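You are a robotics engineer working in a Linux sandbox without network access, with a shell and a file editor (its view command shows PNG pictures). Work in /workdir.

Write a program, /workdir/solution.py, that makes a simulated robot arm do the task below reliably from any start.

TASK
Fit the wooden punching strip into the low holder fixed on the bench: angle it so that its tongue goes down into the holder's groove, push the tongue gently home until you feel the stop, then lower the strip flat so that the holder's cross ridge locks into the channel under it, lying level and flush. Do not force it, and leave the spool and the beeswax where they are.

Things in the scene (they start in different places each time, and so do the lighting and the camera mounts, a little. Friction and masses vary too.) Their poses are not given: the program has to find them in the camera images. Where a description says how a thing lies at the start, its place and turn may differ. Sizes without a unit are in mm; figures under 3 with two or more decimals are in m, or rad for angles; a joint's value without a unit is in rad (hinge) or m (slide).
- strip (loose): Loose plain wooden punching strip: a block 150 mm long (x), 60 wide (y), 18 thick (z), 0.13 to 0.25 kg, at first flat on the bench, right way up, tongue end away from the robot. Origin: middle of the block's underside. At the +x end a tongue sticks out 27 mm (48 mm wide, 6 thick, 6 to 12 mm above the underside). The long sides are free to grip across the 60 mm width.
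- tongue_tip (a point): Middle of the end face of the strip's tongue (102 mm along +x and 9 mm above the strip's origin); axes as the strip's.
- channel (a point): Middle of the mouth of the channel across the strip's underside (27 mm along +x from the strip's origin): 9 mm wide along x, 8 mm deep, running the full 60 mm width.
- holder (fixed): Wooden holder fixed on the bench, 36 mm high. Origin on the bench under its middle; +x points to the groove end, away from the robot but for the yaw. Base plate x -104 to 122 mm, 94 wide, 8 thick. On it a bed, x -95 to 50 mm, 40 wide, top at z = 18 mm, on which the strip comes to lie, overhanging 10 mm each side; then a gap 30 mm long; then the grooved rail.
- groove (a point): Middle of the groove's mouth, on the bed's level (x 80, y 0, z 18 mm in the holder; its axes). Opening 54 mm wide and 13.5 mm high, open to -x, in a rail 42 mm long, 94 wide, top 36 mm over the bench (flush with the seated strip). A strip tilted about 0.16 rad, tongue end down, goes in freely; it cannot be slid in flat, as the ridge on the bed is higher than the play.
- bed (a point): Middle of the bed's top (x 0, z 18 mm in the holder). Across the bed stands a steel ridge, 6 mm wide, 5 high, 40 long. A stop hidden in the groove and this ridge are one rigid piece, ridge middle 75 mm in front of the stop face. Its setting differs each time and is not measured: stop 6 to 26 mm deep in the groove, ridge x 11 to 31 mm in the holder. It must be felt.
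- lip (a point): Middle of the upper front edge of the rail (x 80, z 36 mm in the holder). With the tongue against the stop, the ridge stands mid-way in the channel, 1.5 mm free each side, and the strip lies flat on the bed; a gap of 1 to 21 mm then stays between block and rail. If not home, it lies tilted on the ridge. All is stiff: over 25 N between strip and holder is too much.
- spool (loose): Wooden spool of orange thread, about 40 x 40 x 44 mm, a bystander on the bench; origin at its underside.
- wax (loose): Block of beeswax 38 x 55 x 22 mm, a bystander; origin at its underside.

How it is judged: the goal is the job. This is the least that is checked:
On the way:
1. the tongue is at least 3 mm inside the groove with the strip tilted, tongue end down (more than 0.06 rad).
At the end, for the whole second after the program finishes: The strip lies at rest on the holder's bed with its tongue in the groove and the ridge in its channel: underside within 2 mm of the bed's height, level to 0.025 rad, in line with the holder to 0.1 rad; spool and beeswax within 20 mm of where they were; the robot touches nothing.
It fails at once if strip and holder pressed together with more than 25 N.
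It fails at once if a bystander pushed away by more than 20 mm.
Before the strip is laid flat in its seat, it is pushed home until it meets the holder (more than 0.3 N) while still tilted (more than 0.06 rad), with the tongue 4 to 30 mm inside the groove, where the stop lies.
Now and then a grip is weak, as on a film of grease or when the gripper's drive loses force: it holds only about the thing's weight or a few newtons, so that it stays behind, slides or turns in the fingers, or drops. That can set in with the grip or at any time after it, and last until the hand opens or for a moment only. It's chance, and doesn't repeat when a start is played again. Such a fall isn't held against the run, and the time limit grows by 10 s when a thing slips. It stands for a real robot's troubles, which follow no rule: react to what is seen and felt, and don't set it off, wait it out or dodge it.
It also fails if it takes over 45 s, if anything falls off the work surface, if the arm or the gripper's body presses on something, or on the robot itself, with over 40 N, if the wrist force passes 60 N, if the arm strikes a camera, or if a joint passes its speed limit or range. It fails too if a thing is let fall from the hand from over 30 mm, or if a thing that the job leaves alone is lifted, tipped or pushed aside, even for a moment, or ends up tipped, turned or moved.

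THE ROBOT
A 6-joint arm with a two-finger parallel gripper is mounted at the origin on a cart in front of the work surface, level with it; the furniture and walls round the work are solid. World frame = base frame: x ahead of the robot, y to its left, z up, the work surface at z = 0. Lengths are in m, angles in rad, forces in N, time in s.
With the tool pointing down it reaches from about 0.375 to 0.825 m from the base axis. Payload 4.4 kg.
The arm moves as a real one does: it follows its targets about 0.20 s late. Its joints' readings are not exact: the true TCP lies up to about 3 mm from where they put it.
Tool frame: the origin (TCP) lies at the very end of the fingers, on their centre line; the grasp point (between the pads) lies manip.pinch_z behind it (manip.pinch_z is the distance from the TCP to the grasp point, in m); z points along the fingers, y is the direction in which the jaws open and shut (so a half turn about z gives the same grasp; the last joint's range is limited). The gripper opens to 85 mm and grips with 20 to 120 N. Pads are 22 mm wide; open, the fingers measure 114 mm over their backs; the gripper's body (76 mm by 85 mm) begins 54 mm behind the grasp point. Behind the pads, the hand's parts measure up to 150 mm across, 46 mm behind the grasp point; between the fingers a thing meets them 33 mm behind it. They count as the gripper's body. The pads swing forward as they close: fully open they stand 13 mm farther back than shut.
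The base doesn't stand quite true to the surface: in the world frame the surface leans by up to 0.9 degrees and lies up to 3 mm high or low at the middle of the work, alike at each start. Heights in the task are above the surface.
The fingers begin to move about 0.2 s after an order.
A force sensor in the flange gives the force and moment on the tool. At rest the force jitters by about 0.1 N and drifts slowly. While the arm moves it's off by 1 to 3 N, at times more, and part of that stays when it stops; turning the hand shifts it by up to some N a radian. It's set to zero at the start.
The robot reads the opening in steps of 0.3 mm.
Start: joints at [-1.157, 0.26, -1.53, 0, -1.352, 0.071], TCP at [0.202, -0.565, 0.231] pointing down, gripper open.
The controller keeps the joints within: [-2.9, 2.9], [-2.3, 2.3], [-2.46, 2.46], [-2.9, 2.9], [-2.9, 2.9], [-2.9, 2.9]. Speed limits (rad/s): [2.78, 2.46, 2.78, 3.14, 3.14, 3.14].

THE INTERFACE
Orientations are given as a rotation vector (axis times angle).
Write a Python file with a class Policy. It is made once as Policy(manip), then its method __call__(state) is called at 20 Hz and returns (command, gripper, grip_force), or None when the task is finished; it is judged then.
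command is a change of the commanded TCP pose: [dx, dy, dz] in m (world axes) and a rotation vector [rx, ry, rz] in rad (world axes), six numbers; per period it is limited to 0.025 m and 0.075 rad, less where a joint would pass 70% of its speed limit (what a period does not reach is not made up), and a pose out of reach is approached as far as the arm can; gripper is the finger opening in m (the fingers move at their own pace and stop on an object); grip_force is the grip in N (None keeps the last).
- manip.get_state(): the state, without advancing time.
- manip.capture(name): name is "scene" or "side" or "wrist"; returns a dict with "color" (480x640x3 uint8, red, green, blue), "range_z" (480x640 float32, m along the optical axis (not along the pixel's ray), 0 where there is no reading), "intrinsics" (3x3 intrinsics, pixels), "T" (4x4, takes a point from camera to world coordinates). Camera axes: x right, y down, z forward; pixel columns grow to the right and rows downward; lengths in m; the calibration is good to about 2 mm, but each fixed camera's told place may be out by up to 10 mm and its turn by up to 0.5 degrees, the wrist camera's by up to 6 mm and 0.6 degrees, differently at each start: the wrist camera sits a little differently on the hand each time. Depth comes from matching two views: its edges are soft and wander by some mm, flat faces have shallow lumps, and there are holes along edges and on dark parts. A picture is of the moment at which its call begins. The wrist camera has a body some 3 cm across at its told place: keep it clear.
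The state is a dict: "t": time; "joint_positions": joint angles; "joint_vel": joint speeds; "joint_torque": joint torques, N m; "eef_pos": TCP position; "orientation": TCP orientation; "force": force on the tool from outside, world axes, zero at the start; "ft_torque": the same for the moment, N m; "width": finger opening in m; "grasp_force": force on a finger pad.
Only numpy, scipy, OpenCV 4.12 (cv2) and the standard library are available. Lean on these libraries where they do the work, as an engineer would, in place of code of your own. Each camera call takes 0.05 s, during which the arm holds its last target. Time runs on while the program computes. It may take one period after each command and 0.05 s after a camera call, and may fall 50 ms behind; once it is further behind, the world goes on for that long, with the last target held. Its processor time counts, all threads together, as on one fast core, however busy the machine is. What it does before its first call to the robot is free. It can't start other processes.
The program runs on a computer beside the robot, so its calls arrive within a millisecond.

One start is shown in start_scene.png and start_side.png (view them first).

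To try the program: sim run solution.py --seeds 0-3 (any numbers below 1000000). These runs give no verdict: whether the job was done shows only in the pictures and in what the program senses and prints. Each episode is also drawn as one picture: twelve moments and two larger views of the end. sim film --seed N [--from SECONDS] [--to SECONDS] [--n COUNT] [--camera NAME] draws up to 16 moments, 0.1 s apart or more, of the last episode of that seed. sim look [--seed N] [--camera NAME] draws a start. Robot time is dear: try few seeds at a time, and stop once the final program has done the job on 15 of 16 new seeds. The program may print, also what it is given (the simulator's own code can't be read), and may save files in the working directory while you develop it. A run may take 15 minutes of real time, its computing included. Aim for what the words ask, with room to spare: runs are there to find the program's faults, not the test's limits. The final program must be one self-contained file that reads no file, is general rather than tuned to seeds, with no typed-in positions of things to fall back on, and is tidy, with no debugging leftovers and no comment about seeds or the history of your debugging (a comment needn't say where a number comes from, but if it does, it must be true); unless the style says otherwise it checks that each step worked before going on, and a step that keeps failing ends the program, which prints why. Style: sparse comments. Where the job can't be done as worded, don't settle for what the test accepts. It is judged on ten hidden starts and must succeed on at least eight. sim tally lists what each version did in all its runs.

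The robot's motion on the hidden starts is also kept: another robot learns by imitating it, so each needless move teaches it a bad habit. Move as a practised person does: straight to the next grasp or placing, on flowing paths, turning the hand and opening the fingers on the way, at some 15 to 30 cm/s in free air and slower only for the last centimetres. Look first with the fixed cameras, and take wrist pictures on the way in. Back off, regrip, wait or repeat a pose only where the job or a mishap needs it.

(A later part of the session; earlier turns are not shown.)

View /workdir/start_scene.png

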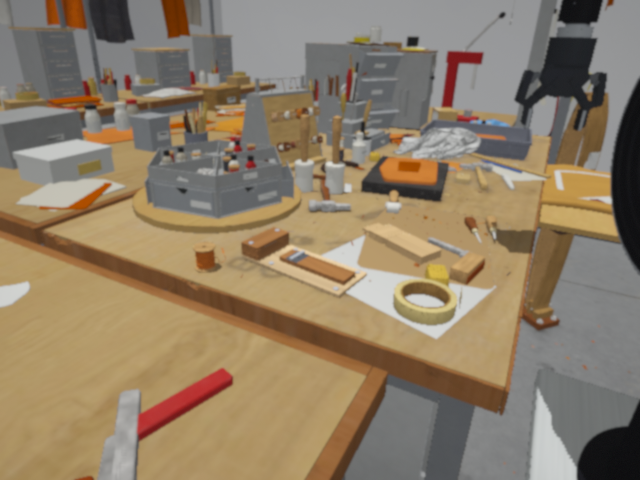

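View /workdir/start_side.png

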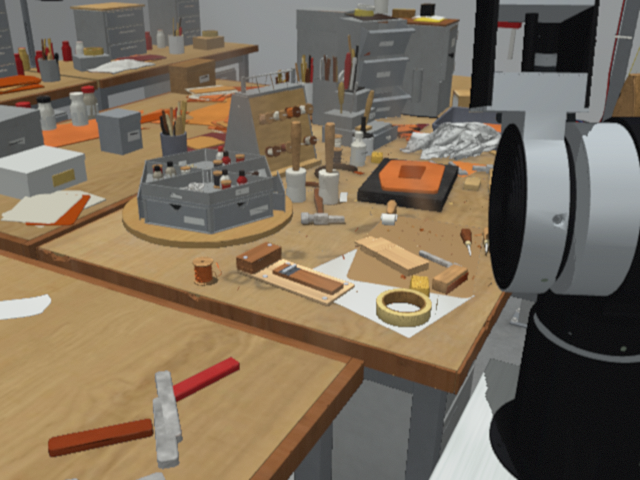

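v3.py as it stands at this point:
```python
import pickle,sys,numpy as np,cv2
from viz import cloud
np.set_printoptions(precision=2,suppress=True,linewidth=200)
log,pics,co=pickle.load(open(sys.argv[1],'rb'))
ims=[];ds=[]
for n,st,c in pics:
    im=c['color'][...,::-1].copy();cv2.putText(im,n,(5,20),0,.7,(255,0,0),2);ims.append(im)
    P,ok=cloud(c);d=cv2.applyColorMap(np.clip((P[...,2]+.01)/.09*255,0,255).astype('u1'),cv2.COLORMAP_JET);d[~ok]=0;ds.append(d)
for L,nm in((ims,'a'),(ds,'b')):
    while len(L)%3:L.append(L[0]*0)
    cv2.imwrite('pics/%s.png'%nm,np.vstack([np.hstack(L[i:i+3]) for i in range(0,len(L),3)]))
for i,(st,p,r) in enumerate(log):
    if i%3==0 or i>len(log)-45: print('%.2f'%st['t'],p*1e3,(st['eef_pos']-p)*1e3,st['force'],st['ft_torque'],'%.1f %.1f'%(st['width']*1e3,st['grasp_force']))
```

```bash
cd /workdir; python3 v3.py data/e_459.pkl | awk '$1>5.9' | cut -c1-130 | awk 'NR<75||NR%3==0'; python3 v3.py data/e_484.pkl | awk '$1>5.9' | cut -c1-130| awk 'NR<75||NR%3==0'
```

View /workdir/pics/a.png

```text
6.02 [ 488.   -352.     22.41] [ 1.54 -1.01 16.19] [-9.44 -5.59  0.86] [-0.19  0.32  0.08] 85.1 0.0
6.17 [ 488.   -352.     12.37] [-0.12  0.01 12.7 ] [-9.93 -6.25  0.93] [-0.2   0.31  0.09] 85.1 0.0
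6.32 [ 488.   -352.      4.92] [-0.75  0.4   8.97] [-9.99 -6.46  0.66] [-0.19  0.32  0.09] 85.1 0.0
6.47 [ 488. -352.    2.] [-0.37  0.16  4.76] [-9.97 -6.12  0.42] [-0.19  0.32  0.1 ] 85.1 0.0
6.62 [ 488. -352.    2.] [-0.15  0.03  1.28] [-9.49 -5.52  0.27] [-0.19  0.32  0.09] 85.1 0.0
6.77 [ 488. -352.    2.] [ 0.22 -0.21  0.91] [-9.47 -5.95  0.22] [-0.19  0.32  0.09] 85.1 0.0
6.97 [ 488. -352.    2.] [ 0.36 -0.28  0.9 ] [-9.88 -5.82  0.19] [-0.19  0.34  0.09] 85.1 0.0
7.12 [ 488. -352.    2.] [ 0.36 -0.3   0.89] [-9.52 -5.77  0.23] [-0.19  0.32  0.09] 85.1 0.0
7.27 [ 488. -352.    2.] [ 0.37 -0.3   0.9 ] [-9.94 -5.59  0.08] [-0.18  0.33  0.09] 65.8 0.0
7.42 [ 488. -352.    2.] [ 0.54 -0.42  1.13] [-14.13   0.72  45.82] [1.25 1.2  0.  ] 59.4 35.8
7.57 [ 488. -352.    2.] [ 0.53 -0.41  1.12] [-13.86   0.59  46.25] [1.25 1.21 0.01] 59.4 35.8
7.72 [ 488. -352.    2.] [ 0.54 -0.41  1.13] [-13.57   0.76  46.14] [1.24 1.19 0.  ] 59.4 35.8
7.87 [ 488. -352.    2.] [ 0.53 -0.4   1.12] [-13.93   0.6   46.04] [1.24 1.2  0.01] 59.4 35.8
8.07 [ 488.   -352.      4.58] [ 0.54 -0.4  -1.45] [-13.93   0.66  46.15] [1.25 1.2  0.01] 59.4 35.8
8.22 [ 488.   -352.     15.92] [  0.53  -0.39 -12.78] [-14.     0.27  41.13] [1.17 1.2  0.01] 59.4 35.3
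8.37 [ 488. -352.   32.] [ -1.55   0.89 -25.3 ] [-9.54 -7.02 -3.44] [-0.23  0.33  0.09] 58.9 43.2
8.52 [ 488.   -352.     48.08] [ -3.75   2.27 -26.73] [-10.17  -5.35  -3.11] [-0.23  0.35  0.1 ] 58.9 43.2
8.67 [ 488.   -352.     59.42] [ -2.81   1.7  -17.44] [-9.63 -6.74 -3.57] [-0.2   0.37  0.09] 58.9 43.2
8.82 [ 488. -352.   62.] [ 0.92 -0.6  -3.23] [-9.55 -5.6  -2.97] [-0.22  0.35  0.09] 58.9 43.2
8.97 [ 488. -352.   62.] [ 1.21 -0.79  1.03] [-9.71 -6.63 -2.21] [-0.22  0.35  0.1 ] 58.9 43.2
9.12 [ 488. -352.   62.] [ 0.45 -0.31  1.03] [-9.57 -6.47 -2.79] [-0.23  0.36  0.09] 58.9 43.2
9.32 [ 486.57 -349.18   61.96] [ 1.67 -3.    1.05] [-9.41 -6.23 -2.73] [-0.22  0.35  0.1 ] 58.9 43.2
9.47 [ 479.84 -335.91   61.78] [  9.25 -14.82   1.29] [-9.06 -6.94 -2.51] [-0.25  0.32  0.09] 58.9 43.2
9.62 [ 469.13 -314.79   61.48] [ 15.54 -26.2    0.22] [-7.24 -6.85 -1.66] [-0.27  0.28  0.09] 58.9 43.2
9.77 [ 456.15 -289.19   61.12] [ 17.12 -31.22  -0.23] [-9.5  -5.53 -1.87] [-0.21  0.28  0.1 ] 58.6 43.8
9.97 [ 442.6  -262.47   60.75] [ 17.55 -29.41   2.36] [-10.75  -5.3   -2.93] [-0.21  0.26  0.1 ] 58.6 43.8
10.12 [ 430.19 -238.     60.41] [ 19.01 -31.91   2.25] [-7.44 -5.87 -3.02] [-0.2   0.21  0.09] 58.6 43.8
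10.27 [ 420.62 -219.12   60.15] [ 15.66 -25.86   1.51] [-10.17  -5.12  -2.38] [-0.15  0.21  0.08] 58.6 43.8
10.42 [ 415.59 -209.22   60.01] [ 10.71 -15.54   2.04] [-9.18 -4.29 -0.73] [-0.11  0.19  0.09] 58.6 43.8
10.57 [ 415.22 -208.49   60.  ] [ 4.8  -4.25  2.1 ] [-8.86 -4.95 -1.05] [-0.1   0.17  0.09] 58.6 43.8
10.72 [ 415.22 -208.49   60.  ] [ 1.71 -1.18  1.2 ] [-8.62 -4.82 -0.43] [-0.11  0.16  0.1 ] 58.6 43.8
10.87 [ 415.22 -208.49   60.  ] [ 0.94 -1.03  0.93] [-8.71 -4.74 -0.98] [-0.13  0.16  0.09] 58.6 43.8
11.07 [ 415.22 -208.49   57.19] [ 0.09 -0.78  3.29] [-8.44 -4.47 -1.4 ] [-0.13  0.16  0.09] 58.6 43.8
11.22 [ 415.22 -208.49   51.  ] [-0.6  -0.52  9.05] [-9.13 -4.39 -1.9 ] [-0.14  0.15  0.09] 58.6 43.8
11.37 [ 415.22 -208.49   44.81] [ 0.67 -0.45 11.55] [-9.09 -4.83 -0.49] [-0.14  0.15  0.1 ] 58.6 43.8
11.52 [ 415.22 -208.49   42.  ] [-0.18 -0.08  6.08] [-8.92 -4.67 -1.38] [-0.13  0.15  0.1 ] 58.6 43.8
11.67 [ 415.22 -208.49   42.  ] [-1.3   0.19  0.33] [-7.74 -4.69  5.54] [ 0.02 -0.43  0.08] 58.6 44.6
11.82 [ 415.22 -208.49   42.  ] [-0.72  0.04 -0.2 ] [-9.19 -4.39  6.59] [ 0.08 -0.1   0.12] 58.6 44.7
11.97 [ 415.22 -208.49   42.  ] [-0.58 -0.   -0.23] [-9.31 -3.95  6.73] [ 0.08 -0.09  0.11] 58.6 44.7
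12.17 [ 415.22 -208.49   41.4 ] [-0.57 -0.01  0.36] [-9.49 -4.16  6.84] [ 0.09 -0.04  0.12] 58.6 44.7
12.32 [ 415.22 -208.49   40.5 ] [-0.56 -0.02  1.27] [-9.67 -4.05  6.74] [ 0.11 -0.02  0.11] 58.6 44.7
12.47 [ 415.22 -208.49   39.6 ] [ 0.37 -0.28  2.02] [-9.58 -3.73  6.53] [ 0.09 -0.07  0.11] 58.6 44.6
12.62 [ 415.22 -208.49   38.7 ] [ 0.94 -0.46  2.72] [-9.32 -3.93  6.7 ] [ 0.12 -0.07  0.12] 58.6 44.6
12.77 [ 415.22 -208.49   37.8 ] [ 1.08 -0.48  2.68] [-6.5  -5.27  4.82] [-0.12 -0.65  0.06] 58.6 44.6
12.92 [ 415.22 -208.49   36.9 ] [ 1.1  -0.46  2.61] [-9.87 -4.67  8.05] [ 0.02 -0.06  0.1 ] 58.6 44.8
13.07 [ 415.22 -208.49   36.  ] [ 0.91 -0.34  2.34] [-5.81 -3.    5.88] [ 0.2  -0.7   0.08] 58.6 44.7
13.22 [ 415.22 -208.49   35.1 ] [ 0.59 -0.21  2.19] [-6.95 -2.63  6.36] [ 0.33 -0.57  0.14] 58.6 44.8
13.37 [ 415.22 -208.49   34.2 ] [ 0.4  -0.14  2.08] [-8.66 -2.47  6.49] [ 0.26 -0.26  0.14] 58.6 44.8
13.52 [ 415.22 -208.49   33.3 ] [ 0.29 -0.1   2.02] [-10.29  -5.22   8.25] [-0.31 -0.02  0.04] 58.6 44.9
13.67 [ 415.22 -208.49   32.4 ] [ 0.25 -0.05  2.01] [-10.11  -5.78   7.59] [-0.34  0.06  0.05] 58.6 44.9
13.77 [ 415.22 -208.49   31.8 ] [ 0.25 -0.04  2.01] [-9.31 -5.81  6.56] [-0.37 -0.08  0.05] 58.6 44.9
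13.82 [ 415.22 -208.49   31.5 ] [ 0.26 -0.03  2.  ] [-9.97 -5.57  7.33] [-0.28  0.05  0.07] 58.6 44.9
13.87 [ 415.22 -208.49   31.2 ] [ 0.23 -0.02  2.02] [-10.52  -5.26   8.37] [-0.26  0.05  0.08] 58.6 45.0
13.92 [ 415.22 -208.49   30.9 ] [ 0.23 -0.07  2.01] [-9.65 -2.65  7.25] [ 0.28 -0.13  0.18] 58.6 44.9
13.97 [ 415.22 -208.49   30.6 ] [ 0.23 -0.25  2.04] [-10.24  -3.59   7.18] [ 0.08 -0.02  0.13] 58.6 44.9
14.02 [ 415.22 -208.49   30.3 ] [ 0.18 -0.25  2.05] [-10.26  -4.03   7.94] [-0.05  0.02  0.11] 58.6 45.0
14.07 [ 415.22 -208.49   30.  ] [ 0.12 -0.23  2.05] [-11.03  -4.38   8.67] [-0.17  0.15  0.08] 58.6 45.1
14.12 [ 415.22 -208.49   29.7 ] [ 0.15 -0.23  2.04] [-10.29  -4.5    8.11] [-0.09  0.08  0.11] 58.6 45.0
14.17 [ 415.22 -208.49   29.4 ] [ 0.16 -0.22  2.03] [-10.53  -4.65   7.84] [-0.25  0.1   0.08] 58.6 45.0
14.22 [ 415.22 -208.49   29.1 ] [ 0.14 -0.21  2.04] [-10.66  -5.18   8.25] [-0.26  0.1   0.06] 58.6 45.1
14.27 [ 415.22 -208.49   28.8 ] [ 0.15 -0.2   2.05] [-10.86  -4.1    7.88] [0.02 0.1  0.13] 58.6 45.0
14.32 [ 415.22 -208.49   28.5 ] [ 0.11 -0.2   2.16] [-9.83 -2.63 24.85] [-0.01  0.4   0.13] 58.6 46.8
14.37 [ 415.22 -208.49   28.5 ] [ 0.07 -0.19  2.06] [-10.06  -2.62  30.8 ] [ 0.05  0.7  -0.04] 58.6 47.6
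14.42 [ 415.22 -208.49   28.5 ] [ 0.04 -0.25  2.01] [-7.31  2.66 35.79] [ 1.03  0.42 -0.22] 58.6 48.2
14.47 [ 415.22 -208.49   28.5 ] [ 0.04 -0.25  2.01] [-7.08  2.78 36.67] [ 1.13  0.37 -0.24] 58.6 48.3
14.52 [ 415.22 -208.49   28.5 ] [ 0.08 -0.26  1.99] [-12.16   3.42  39.9 ] [ 1.22  1.36 -0.2 ] 58.9 48.5
14.57 [ 415.22 -208.49   28.5 ] [ 0.07 -0.26  1.98] [-11.93   3.01  40.03] [ 1.18  1.36 -0.21] 58.9 48.5
14.62 [ 415.22 -208.49   28.5 ] [ 0.09 -0.27  1.99] [-11.94   3.1   39.86] [ 1.18  1.36 -0.19] 58.9 48.5
14.67 [ 415.22 -208.49   28.5 ] [ 0.09 -0.28  1.99] [-11.99   2.92  39.97] [ 1.18  1.37 -0.2 ] 58.9 48.5
14.72 [ 415.22 -208.49   28.5 ] [ 0.08 -0.29  2.  ] [-11.89   2.94  39.94] [ 1.18  1.37 -0.2 ] 58.9 48.5
14.77 [ 415.22 -208.49   28.5 ] [ 0.07 -0.27  1.99] [-11.77   3.13  39.7 ] [ 1.18  1.37 -0.21] 58.9 48.5
14.82 [ 415.22 -208.49   28.5 ] [ 0.08 -0.27  1.98] [-12.07   3.01  39.6 ] [ 1.17  1.36 -0.2 ] 58.9 48.5
14.87 [ 415.22 -208.49   28.5 ] [ 0.08 -0.27  1.99] [-12.15   3.36  39.6 ] [ 1.18  1.37 -0.2 ] 58.9 48.5
14.92 [ 415.22 -208.49   28.5 ] [ 0.09 -0.27  1.99] [-11.83   2.94  39.61] [ 1.18  1.37 -0.2 ] 58.9 48.5
14.97 [ 415.22 -208.49   28.5 ] [ 0.09 -0.27  2.  ] [-12.09   2.98  39.84] [ 1.18  1.37 -0.2 ] 58.9 48.5
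15.17 [ 415.22 -208.49   30.  ] [ 0.1  -0.27  0.5 ] [-12.16   3.13  39.8 ] [ 1.18  1.36 -0.2 ] 58.9 48.5
15.32 [ 415.22 -208.49   31.5 ] [ 0.09 -0.27 -1.01] [-11.85   2.95  39.84] [ 1.17  1.36 -0.2 ] 58.9 48.5
15.47 [ 415.22 -208.49   31.5 ] [ 0.08 -0.27 -1.01] [-11.9    2.97  39.61] [ 1.18  1.37 -0.2 ] 58.9 48.5
15.62 [ 415.22 -208.49   31.5 ] [ 0.08 -0.27 -1.01] [-11.92   2.96  39.9 ] [ 1.19  1.37 -0.19] 58.9 48.5
15.77 [ 415.22 -208.49   31.5 ] [ 0.09 -0.27 -1.  ] [-12.01   2.87  39.97] [ 1.19  1.37 -0.19] 58.9 48.5
15.92 [ 415.22 -208.49   31.5 ] [ 0.08 -0.27 -1.01] [-12.14   2.9   39.71] [ 1.17  1.36 -0.2 ] 58.9 48.5
5.96 [ 536. -212.    2.] [-0.55 -0.21  4.82] [-0.76  2.42  0.04] [-0.03 -0.01 -0.01] 85.1 0.0
6.11 [ 536. -212.    2.] [-0.28 -0.3   1.34] [-0.33  2.21  0.19] [-0.03 -0.01 -0.01] 85.1 0.0
6.26 [ 536. -212.    2.] [ 0.13 -0.42  0.93] [0.17 1.73 0.64] [-0.02 -0.   -0.01] 85.1 0.0
6.46 [ 536. -212.    2.] [ 0.28 -0.47  0.93] [-0.38  1.91  0.43] [-0.02 -0.    0.  ] 85.1 0.0
6.61 [ 536. -212.    2.] [ 0.3  -0.48  0.93] [-0.12  1.85  0.05] [-0.02  0.   -0.01] 85.1 0.0
6.76 [ 536. -212.    2.] [ 0.32 -0.5   0.95] [0.03 0.53 1.56] [-0.32  0.02  0.01] 65.8 0.7
6.91 [ 536. -212.    2.] [ 0.47 -0.5   1.13] [-4.41  4.14 43.03] [0.51 0.78 0.01] 59.1 38.2
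7.06 [ 536. -212.    2.] [ 0.49 -0.5   1.13] [-4.2   4.23 43.15] [0.52 0.76 0.01] 59.1 38.2
7.21 [ 536. -212.    2.] [ 0.47 -0.48  1.12] [-4.34  4.02 43.14] [0.52 0.77 0.02] 59.1 38.2
7.36 [ 536. -212.    2.] [ 0.48 -0.5   1.13] [-4.5   4.16 43.1 ] [0.53 0.77 0.02] 59.1 38.2
7.56 [ 536.   -212.      4.58] [ 0.46 -0.49 -1.45] [-4.55  4.05 43.17] [0.52 0.77 0.02] 59.1 38.2
7.71 [ 536.   -212.     15.92] [  0.48  -0.49 -12.76] [-4.44  3.77 35.89] [0.42 0.73 0.02] 59.1 37.5
7.86 [ 536. -212.   32.] [ -2.06   0.32 -25.09] [-1.36  1.53 -2.66] [-0.01  0.01 -0.01] 58.9 43.6
8.01 [ 536.   -212.     48.08] [ -4.3    1.03 -26.2 ] [-0.43  2.32 -1.69] [-0.02 -0.   -0.  ] 58.9 43.6
8.16 [ 536.   -212.     59.42] [ -3.15   0.68 -17.05] [-0.43  1.76 -1.69] [ 0.    0.02 -0.01] 58.9 43.6
8.31 [ 536. -212.   62.] [ 1.   -0.62 -3.19] [-0.33  2.7  -2.25] [-0.01 -0.02 -0.  ] 58.9 43.6
8.46 [ 536. -212.   62.] [ 1.23 -0.68  0.95] [ 0.52  1.99 -2.41] [-0.01  0.    0.  ] 58.9 43.6
8.61 [ 536. -212.   62.] [ 0.33 -0.42  0.94] [-0.09  1.63 -2.59] [-0.02  0.01  0.  ] 58.9 43.6
8.81 [ 534.1  -214.84   61.96] [1.99 2.51 0.99] [ 0.18  1.34 -2.12] [-0.01  0.01  0.  ] 58.9 43.6
8.96 [ 525.15 -228.2    61.78] [ 9.83 15.96  1.25] [-0.34  2.67 -2.51] [ 0.04 -0.01  0.01] 58.9 43.6
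9.11 [ 510.91 -249.46   61.48] [18.5  28.56  2.34] [-0.06  2.8  -1.91] [ 0.04 -0.04 -0.01] 58.9 43.6
9.26 [ 493.65 -275.24   61.12] [21.9  32.08  1.91] [ 0.54  2.91 -2.79] [-0.02 -0.04 -0.  ] 58.9 43.6
9.46 [ 475.63 -302.14   60.75] [19.69 28.96  0.36] [ 1.16  2.82 -1.52] [-0.   -0.08  0.01] 58.9 43.6
9.61 [ 459.12 -326.79   60.41] [21.06 31.32  0.83] [ 0.16  1.47 -2.44] [-0.01 -0.1   0.01] 58.9 43.6
9.76 [ 446.39 -345.79   60.15] [17.77 25.64  1.03] [-0.66  1.46 -2.88] [-0.03 -0.12 -0.  ] 58.9 43.6
9.91 [ 439.71 -355.76   60.01] [10.6  15.11  0.28] [-0.21  1.13 -1.98] [-0.04 -0.11  0.  ] 58.9 43.6
10.06 [ 439.22 -356.49   60.  ] [ 2.81  3.96 -0.42] [-0.19  1.89 -1.3 ] [-0.06 -0.14  0.01] 58.9 43.6
10.21 [ 439.22 -356.49   60.  ] [ 0.61  0.88 -0.09] [-0.36  2.29 -2.34] [-0.01 -0.15  0.01] 58.9 43.6
10.36 [ 439.22 -356.49   60.  ] [0.25 0.7  0.01] [ 0.2   2.24 -2.29] [-0.   -0.16 -0.  ] 58.9 43.6
10.56 [ 439.22 -356.49   57.19] [0.08 0.51 2.85] [ 0.19  2.61 -2.29] [ 0.   -0.17 -0.  ] 58.9 43.6
10.71 [ 439.22 -356.49   51.  ] [-0.42 -0.03  8.93] [ 0.6   2.86 -2.15] [-0.01 -0.16  0.02] 58.9 43.6
10.86 [ 439.22 -356.49   44.81] [ 0.72 -0.84 11.28] [-0.55  2.15 -1.06] [-0.02 -0.18 -0.  ] 58.9 43.6
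11.01 [ 439.22 -356.49   42.  ] [ 1.56 -1.3   6.84] [-0.23  1.89 -1.37] [-0.   -0.17 -0.  ] 58.9 43.6
11.16 [ 439.22 -356.49   42.  ] [ 1.81 -1.43  2.22] [-0.48  2.59 -1.79] [ 0.   -0.17  0.  ] 58.9 43.6
11.31 [ 439.22 -356.49   42.  ] [ 1.42 -1.19  1.13] [-0.4   1.92 -1.22] [-0.   -0.17  0.  ] 58.9 43.6
11.46 [ 439.22 -356.49   42.  ] [-0.08 -0.27 -0.1 ] [-0.43  2.26 -1.77] [-0.01 -0.17  0.01] 58.9 43.6
11.66 [ 439.22 -356.49   41.4 ] [-0.23 -0.17  0.28] [-0.4   2.04 -1.63] [-0.01 -0.16 -0.  ] 58.9 43.6
11.81 [ 439.22 -356.49   40.5 ] [ 0.06 -0.34  1.16] [ 0.08  1.73 -1.77] [ 0.01 -0.17  0.01] 58.9 43.6
11.96 [ 439.22 -356.49   39.6 ] [ 0.5  -0.57  1.97] [-0.25  2.16 -1.55] [-0.   -0.17  0.  ] 58.9 43.6
12.11 [ 439.22 -356.49   38.7 ] [ 0.31 -0.42  2.32] [-0.25  2.3  -2.22] [ 0.   -0.16  0.  ] 58.9 43.6
12.26 [ 439.22 -356.49   37.8 ] [ 0.38 -0.44  2.85] [-0.16  1.85 -1.77] [ 0.   -0.16 -0.01] 58.9 43.6
12.31 [ 439.22 -356.49   37.5 ] [ 0.54 -0.53  3.12] [ 0.    2.07 -2.13] [ 0.   -0.16  0.  ] 58.9 43.6
12.36 [ 439.22 -356.49   37.2 ] [ 0.71 -0.63  3.4 ] [-0.31  2.46 -1.9 ] [-0.01 -0.16 -0.  ] 58.9 43.6
12.41 [ 439.22 -356.49   36.9 ] [ 0.81 -0.67  3.54] [-0.47  2.38 -1.82] [-0.   -0.17 -0.  ] 58.9 43.6
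12.46 [ 439.22 -356.49   36.6 ] [ 0.8  -0.66  3.43] [ 0.27  1.91 -1.78] [-0.01 -0.17  0.  ] 58.9 43.6
12.51 [ 439.22 -356.49   36.3 ] [ 0.69 -0.59  3.13] [-0.08  1.7  -1.7 ] [-0.   -0.16  0.  ] 58.9 43.6
12.56 [ 439.22 -356.49   36.  ] [ 0.55 -0.48  2.73] [-0.29  2.29 -1.87] [ 0.01 -0.18 -0.01] 58.9 43.6
12.61 [ 439.22 -356.49   35.7 ] [ 0.27 -0.67  2.37] [-0.45  1.52 -2.17] [-0.02 -0.16  0.01] 58.9 43.6
12.66 [ 439.22 -356.49   35.4 ] [ 0.08 -0.64  2.  ] [-0.31  1.9  -1.03] [-0.02 -0.16  0.  ] 58.9 43.7
12.71 [ 439.22 -356.49   35.1 ] [-0.01 -0.59  1.75] [-0.38  1.68  1.29] [-0.02 -0.2  -0.01] 58.9 43.9
12.76 [ 439.22 -356.49   34.8 ] [-0.02 -0.58  1.66] [-0.72  1.85  2.87] [-0.01 -0.21 -0.  ] 58.9 44.1
12.81 [ 439.22 -356.49   34.5 ] [ 0.01 -0.58  1.69] [-0.96  2.4   3.79] [ 0.04 -0.2  -0.  ] 58.9 44.2
12.86 [ 439.22 -356.49   34.5 ] [ 0.12 -0.63  1.53] [-0.93  2.6   4.16] [ 0.1  -0.22  0.  ] 58.9 44.2
12.91 [ 439.22 -356.49   34.5 ] [ 0.22 -0.69  1.41] [-0.83  2.76  4.46] [ 0.12 -0.21  0.  ] 58.9 44.3
12.96 [ 439.22 -356.49   34.5 ] [ 0.3  -0.73  1.33] [-0.47  2.58  4.86] [ 0.11 -0.21  0.01] 58.9 44.3
13.01 [ 439.22 -356.49   34.5 ] [ 0.36 -0.77  1.27] [-0.93  2.81  5.  ] [ 0.12 -0.21  0.01] 58.9 44.3
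13.06 [ 439.22 -356.49   34.5 ] [ 0.36 -0.78  1.19] [-1.08  2.51  5.43] [ 0.1  -0.18  0.  ] 58.9 44.4
13.11 [ 439.22 -356.49   34.5 ] [ 0.37 -0.77  1.14] [-0.81  2.26  5.72] [ 0.07 -0.21 -0.  ] 58.9 44.4
13.16 [ 439.22 -356.49   34.5 ] [ 0.38 -0.77  1.11] [-1.73  2.48  5.72] [ 0.06 -0.15  0.01] 58.9 44.4
13.21 [ 439.22 -356.49   34.5 ] [ 0.39 -0.78  1.09] [-1.35  2.45  5.81] [ 0.07 -0.17 -0.  ] 58.9 44.4
13.26 [ 439.22 -356.49   34.5 ] [ 0.37 -0.78  1.09] [-1.39  2.46  6.08] [ 0.08 -0.17  0.  ] 58.9 44.4
13.31 [ 439.22 -356.49   34.5 ] [ 0.39 -0.78  1.09] [-1.46  2.31  5.76] [ 0.08 -0.17  0.01] 58.9 44.4
13.36 [ 439.22 -356.49   34.5 ] [ 0.37 -0.77  1.07] [-1.41  2.26  6.21] [ 0.07 -0.16  0.01] 58.9 44.4
13.41 [ 439.22 -356.49   34.5 ] [ 0.38 -0.78  1.1 ] [-1.31  2.43  5.72] [ 0.07 -0.17  0.01] 58.9 44.4
13.46 [ 439.22 -356.49   34.5 ] [ 0.38 -0.77  1.08] [-1.47  2.23  5.92] [ 0.08 -0.17  0.  ] 58.9 44.4
13.51 [ 439.22 -356.49   34.5 ] [ 0.36 -0.77  1.08] [-1.35  2.61  6.06] [ 0.07 -0.16  0.  ] 58.9 44.4
13.56 [ 439.22 -356.49   34.5 ] [ 0.37 -0.77  1.08] [-1.4   2.23  5.92] [ 0.07 -0.17  0.01] 58.9 44.4
13.66 [ 439.22 -356.49   36.  ] [ 0.37 -0.78 -0.41] [-1.37  2.55  6.02] [ 0.08 -0.18  0.  ] 58.9 44.4
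13.71 [ 439.22 -356.49   37.5 ] [ 0.38 -0.77 -1.91] [-1.65  2.45  6.04] [ 0.08 -0.16  0.  ] 58.9 44.4
13.76 [ 439.22 -356.49   37.5 ] [ 0.37 -0.78 -1.92] [-1.29  2.27  6.01] [ 0.07 -0.17  0.  ] 58.9 44.4
13.81 [ 439.22 -356.49   37.5 ] [ 0.38 -0.77 -1.91] [-1.66  2.63  6.28] [ 0.07 -0.18  0.01] 58.9 44.4
13.86 [ 439.22 -356.49   37.5 ] [ 0.37 -0.77 -1.92] [-1.37  2.17  5.89] [ 0.08 -0.17  0.  ] 58.9 44.4
13.91 [ 439.22 -356.49   37.5 ] [ 0.38 -0.77 -1.92] [-1.56  2.39  5.82] [ 0.07 -0.17  0.01] 58.9 44.4
13.96 [ 439.22 -356.49   37.5 ] [ 0.39 -0.77 -1.91] [-1.23  2.79  6.01] [ 0.08 -0.16  0.  ] 58.9 44.4
14.01 [ 439.22 -356.49   37.5 ] [ 0.38 -0.77 -1.91] [-1.53  2.3   5.87] [ 0.06 -0.18 -0.  ] 58.9 44.4
14.16 [ 439.22 -356.49   37.5 ] [ 0.38 -0.78 -1.9 ] [-1.36  2.41  5.97] [ 0.08 -0.16  0.  ] 58.9 44.4
14.31 [ 439.22 -356.49   37.5 ] [ 0.38 -0.78 -1.92] [-1.15  2.3   5.84] [ 0.07 -0.17 -0.01] 58.9 44.4
14.46 [ 439.22 -356.49   37.5 ] [ 0.38 -0.78 -1.92] [-1.34  2.69  6.15] [ 0.08 -0.17  0.  ] 58.9 44.4
```

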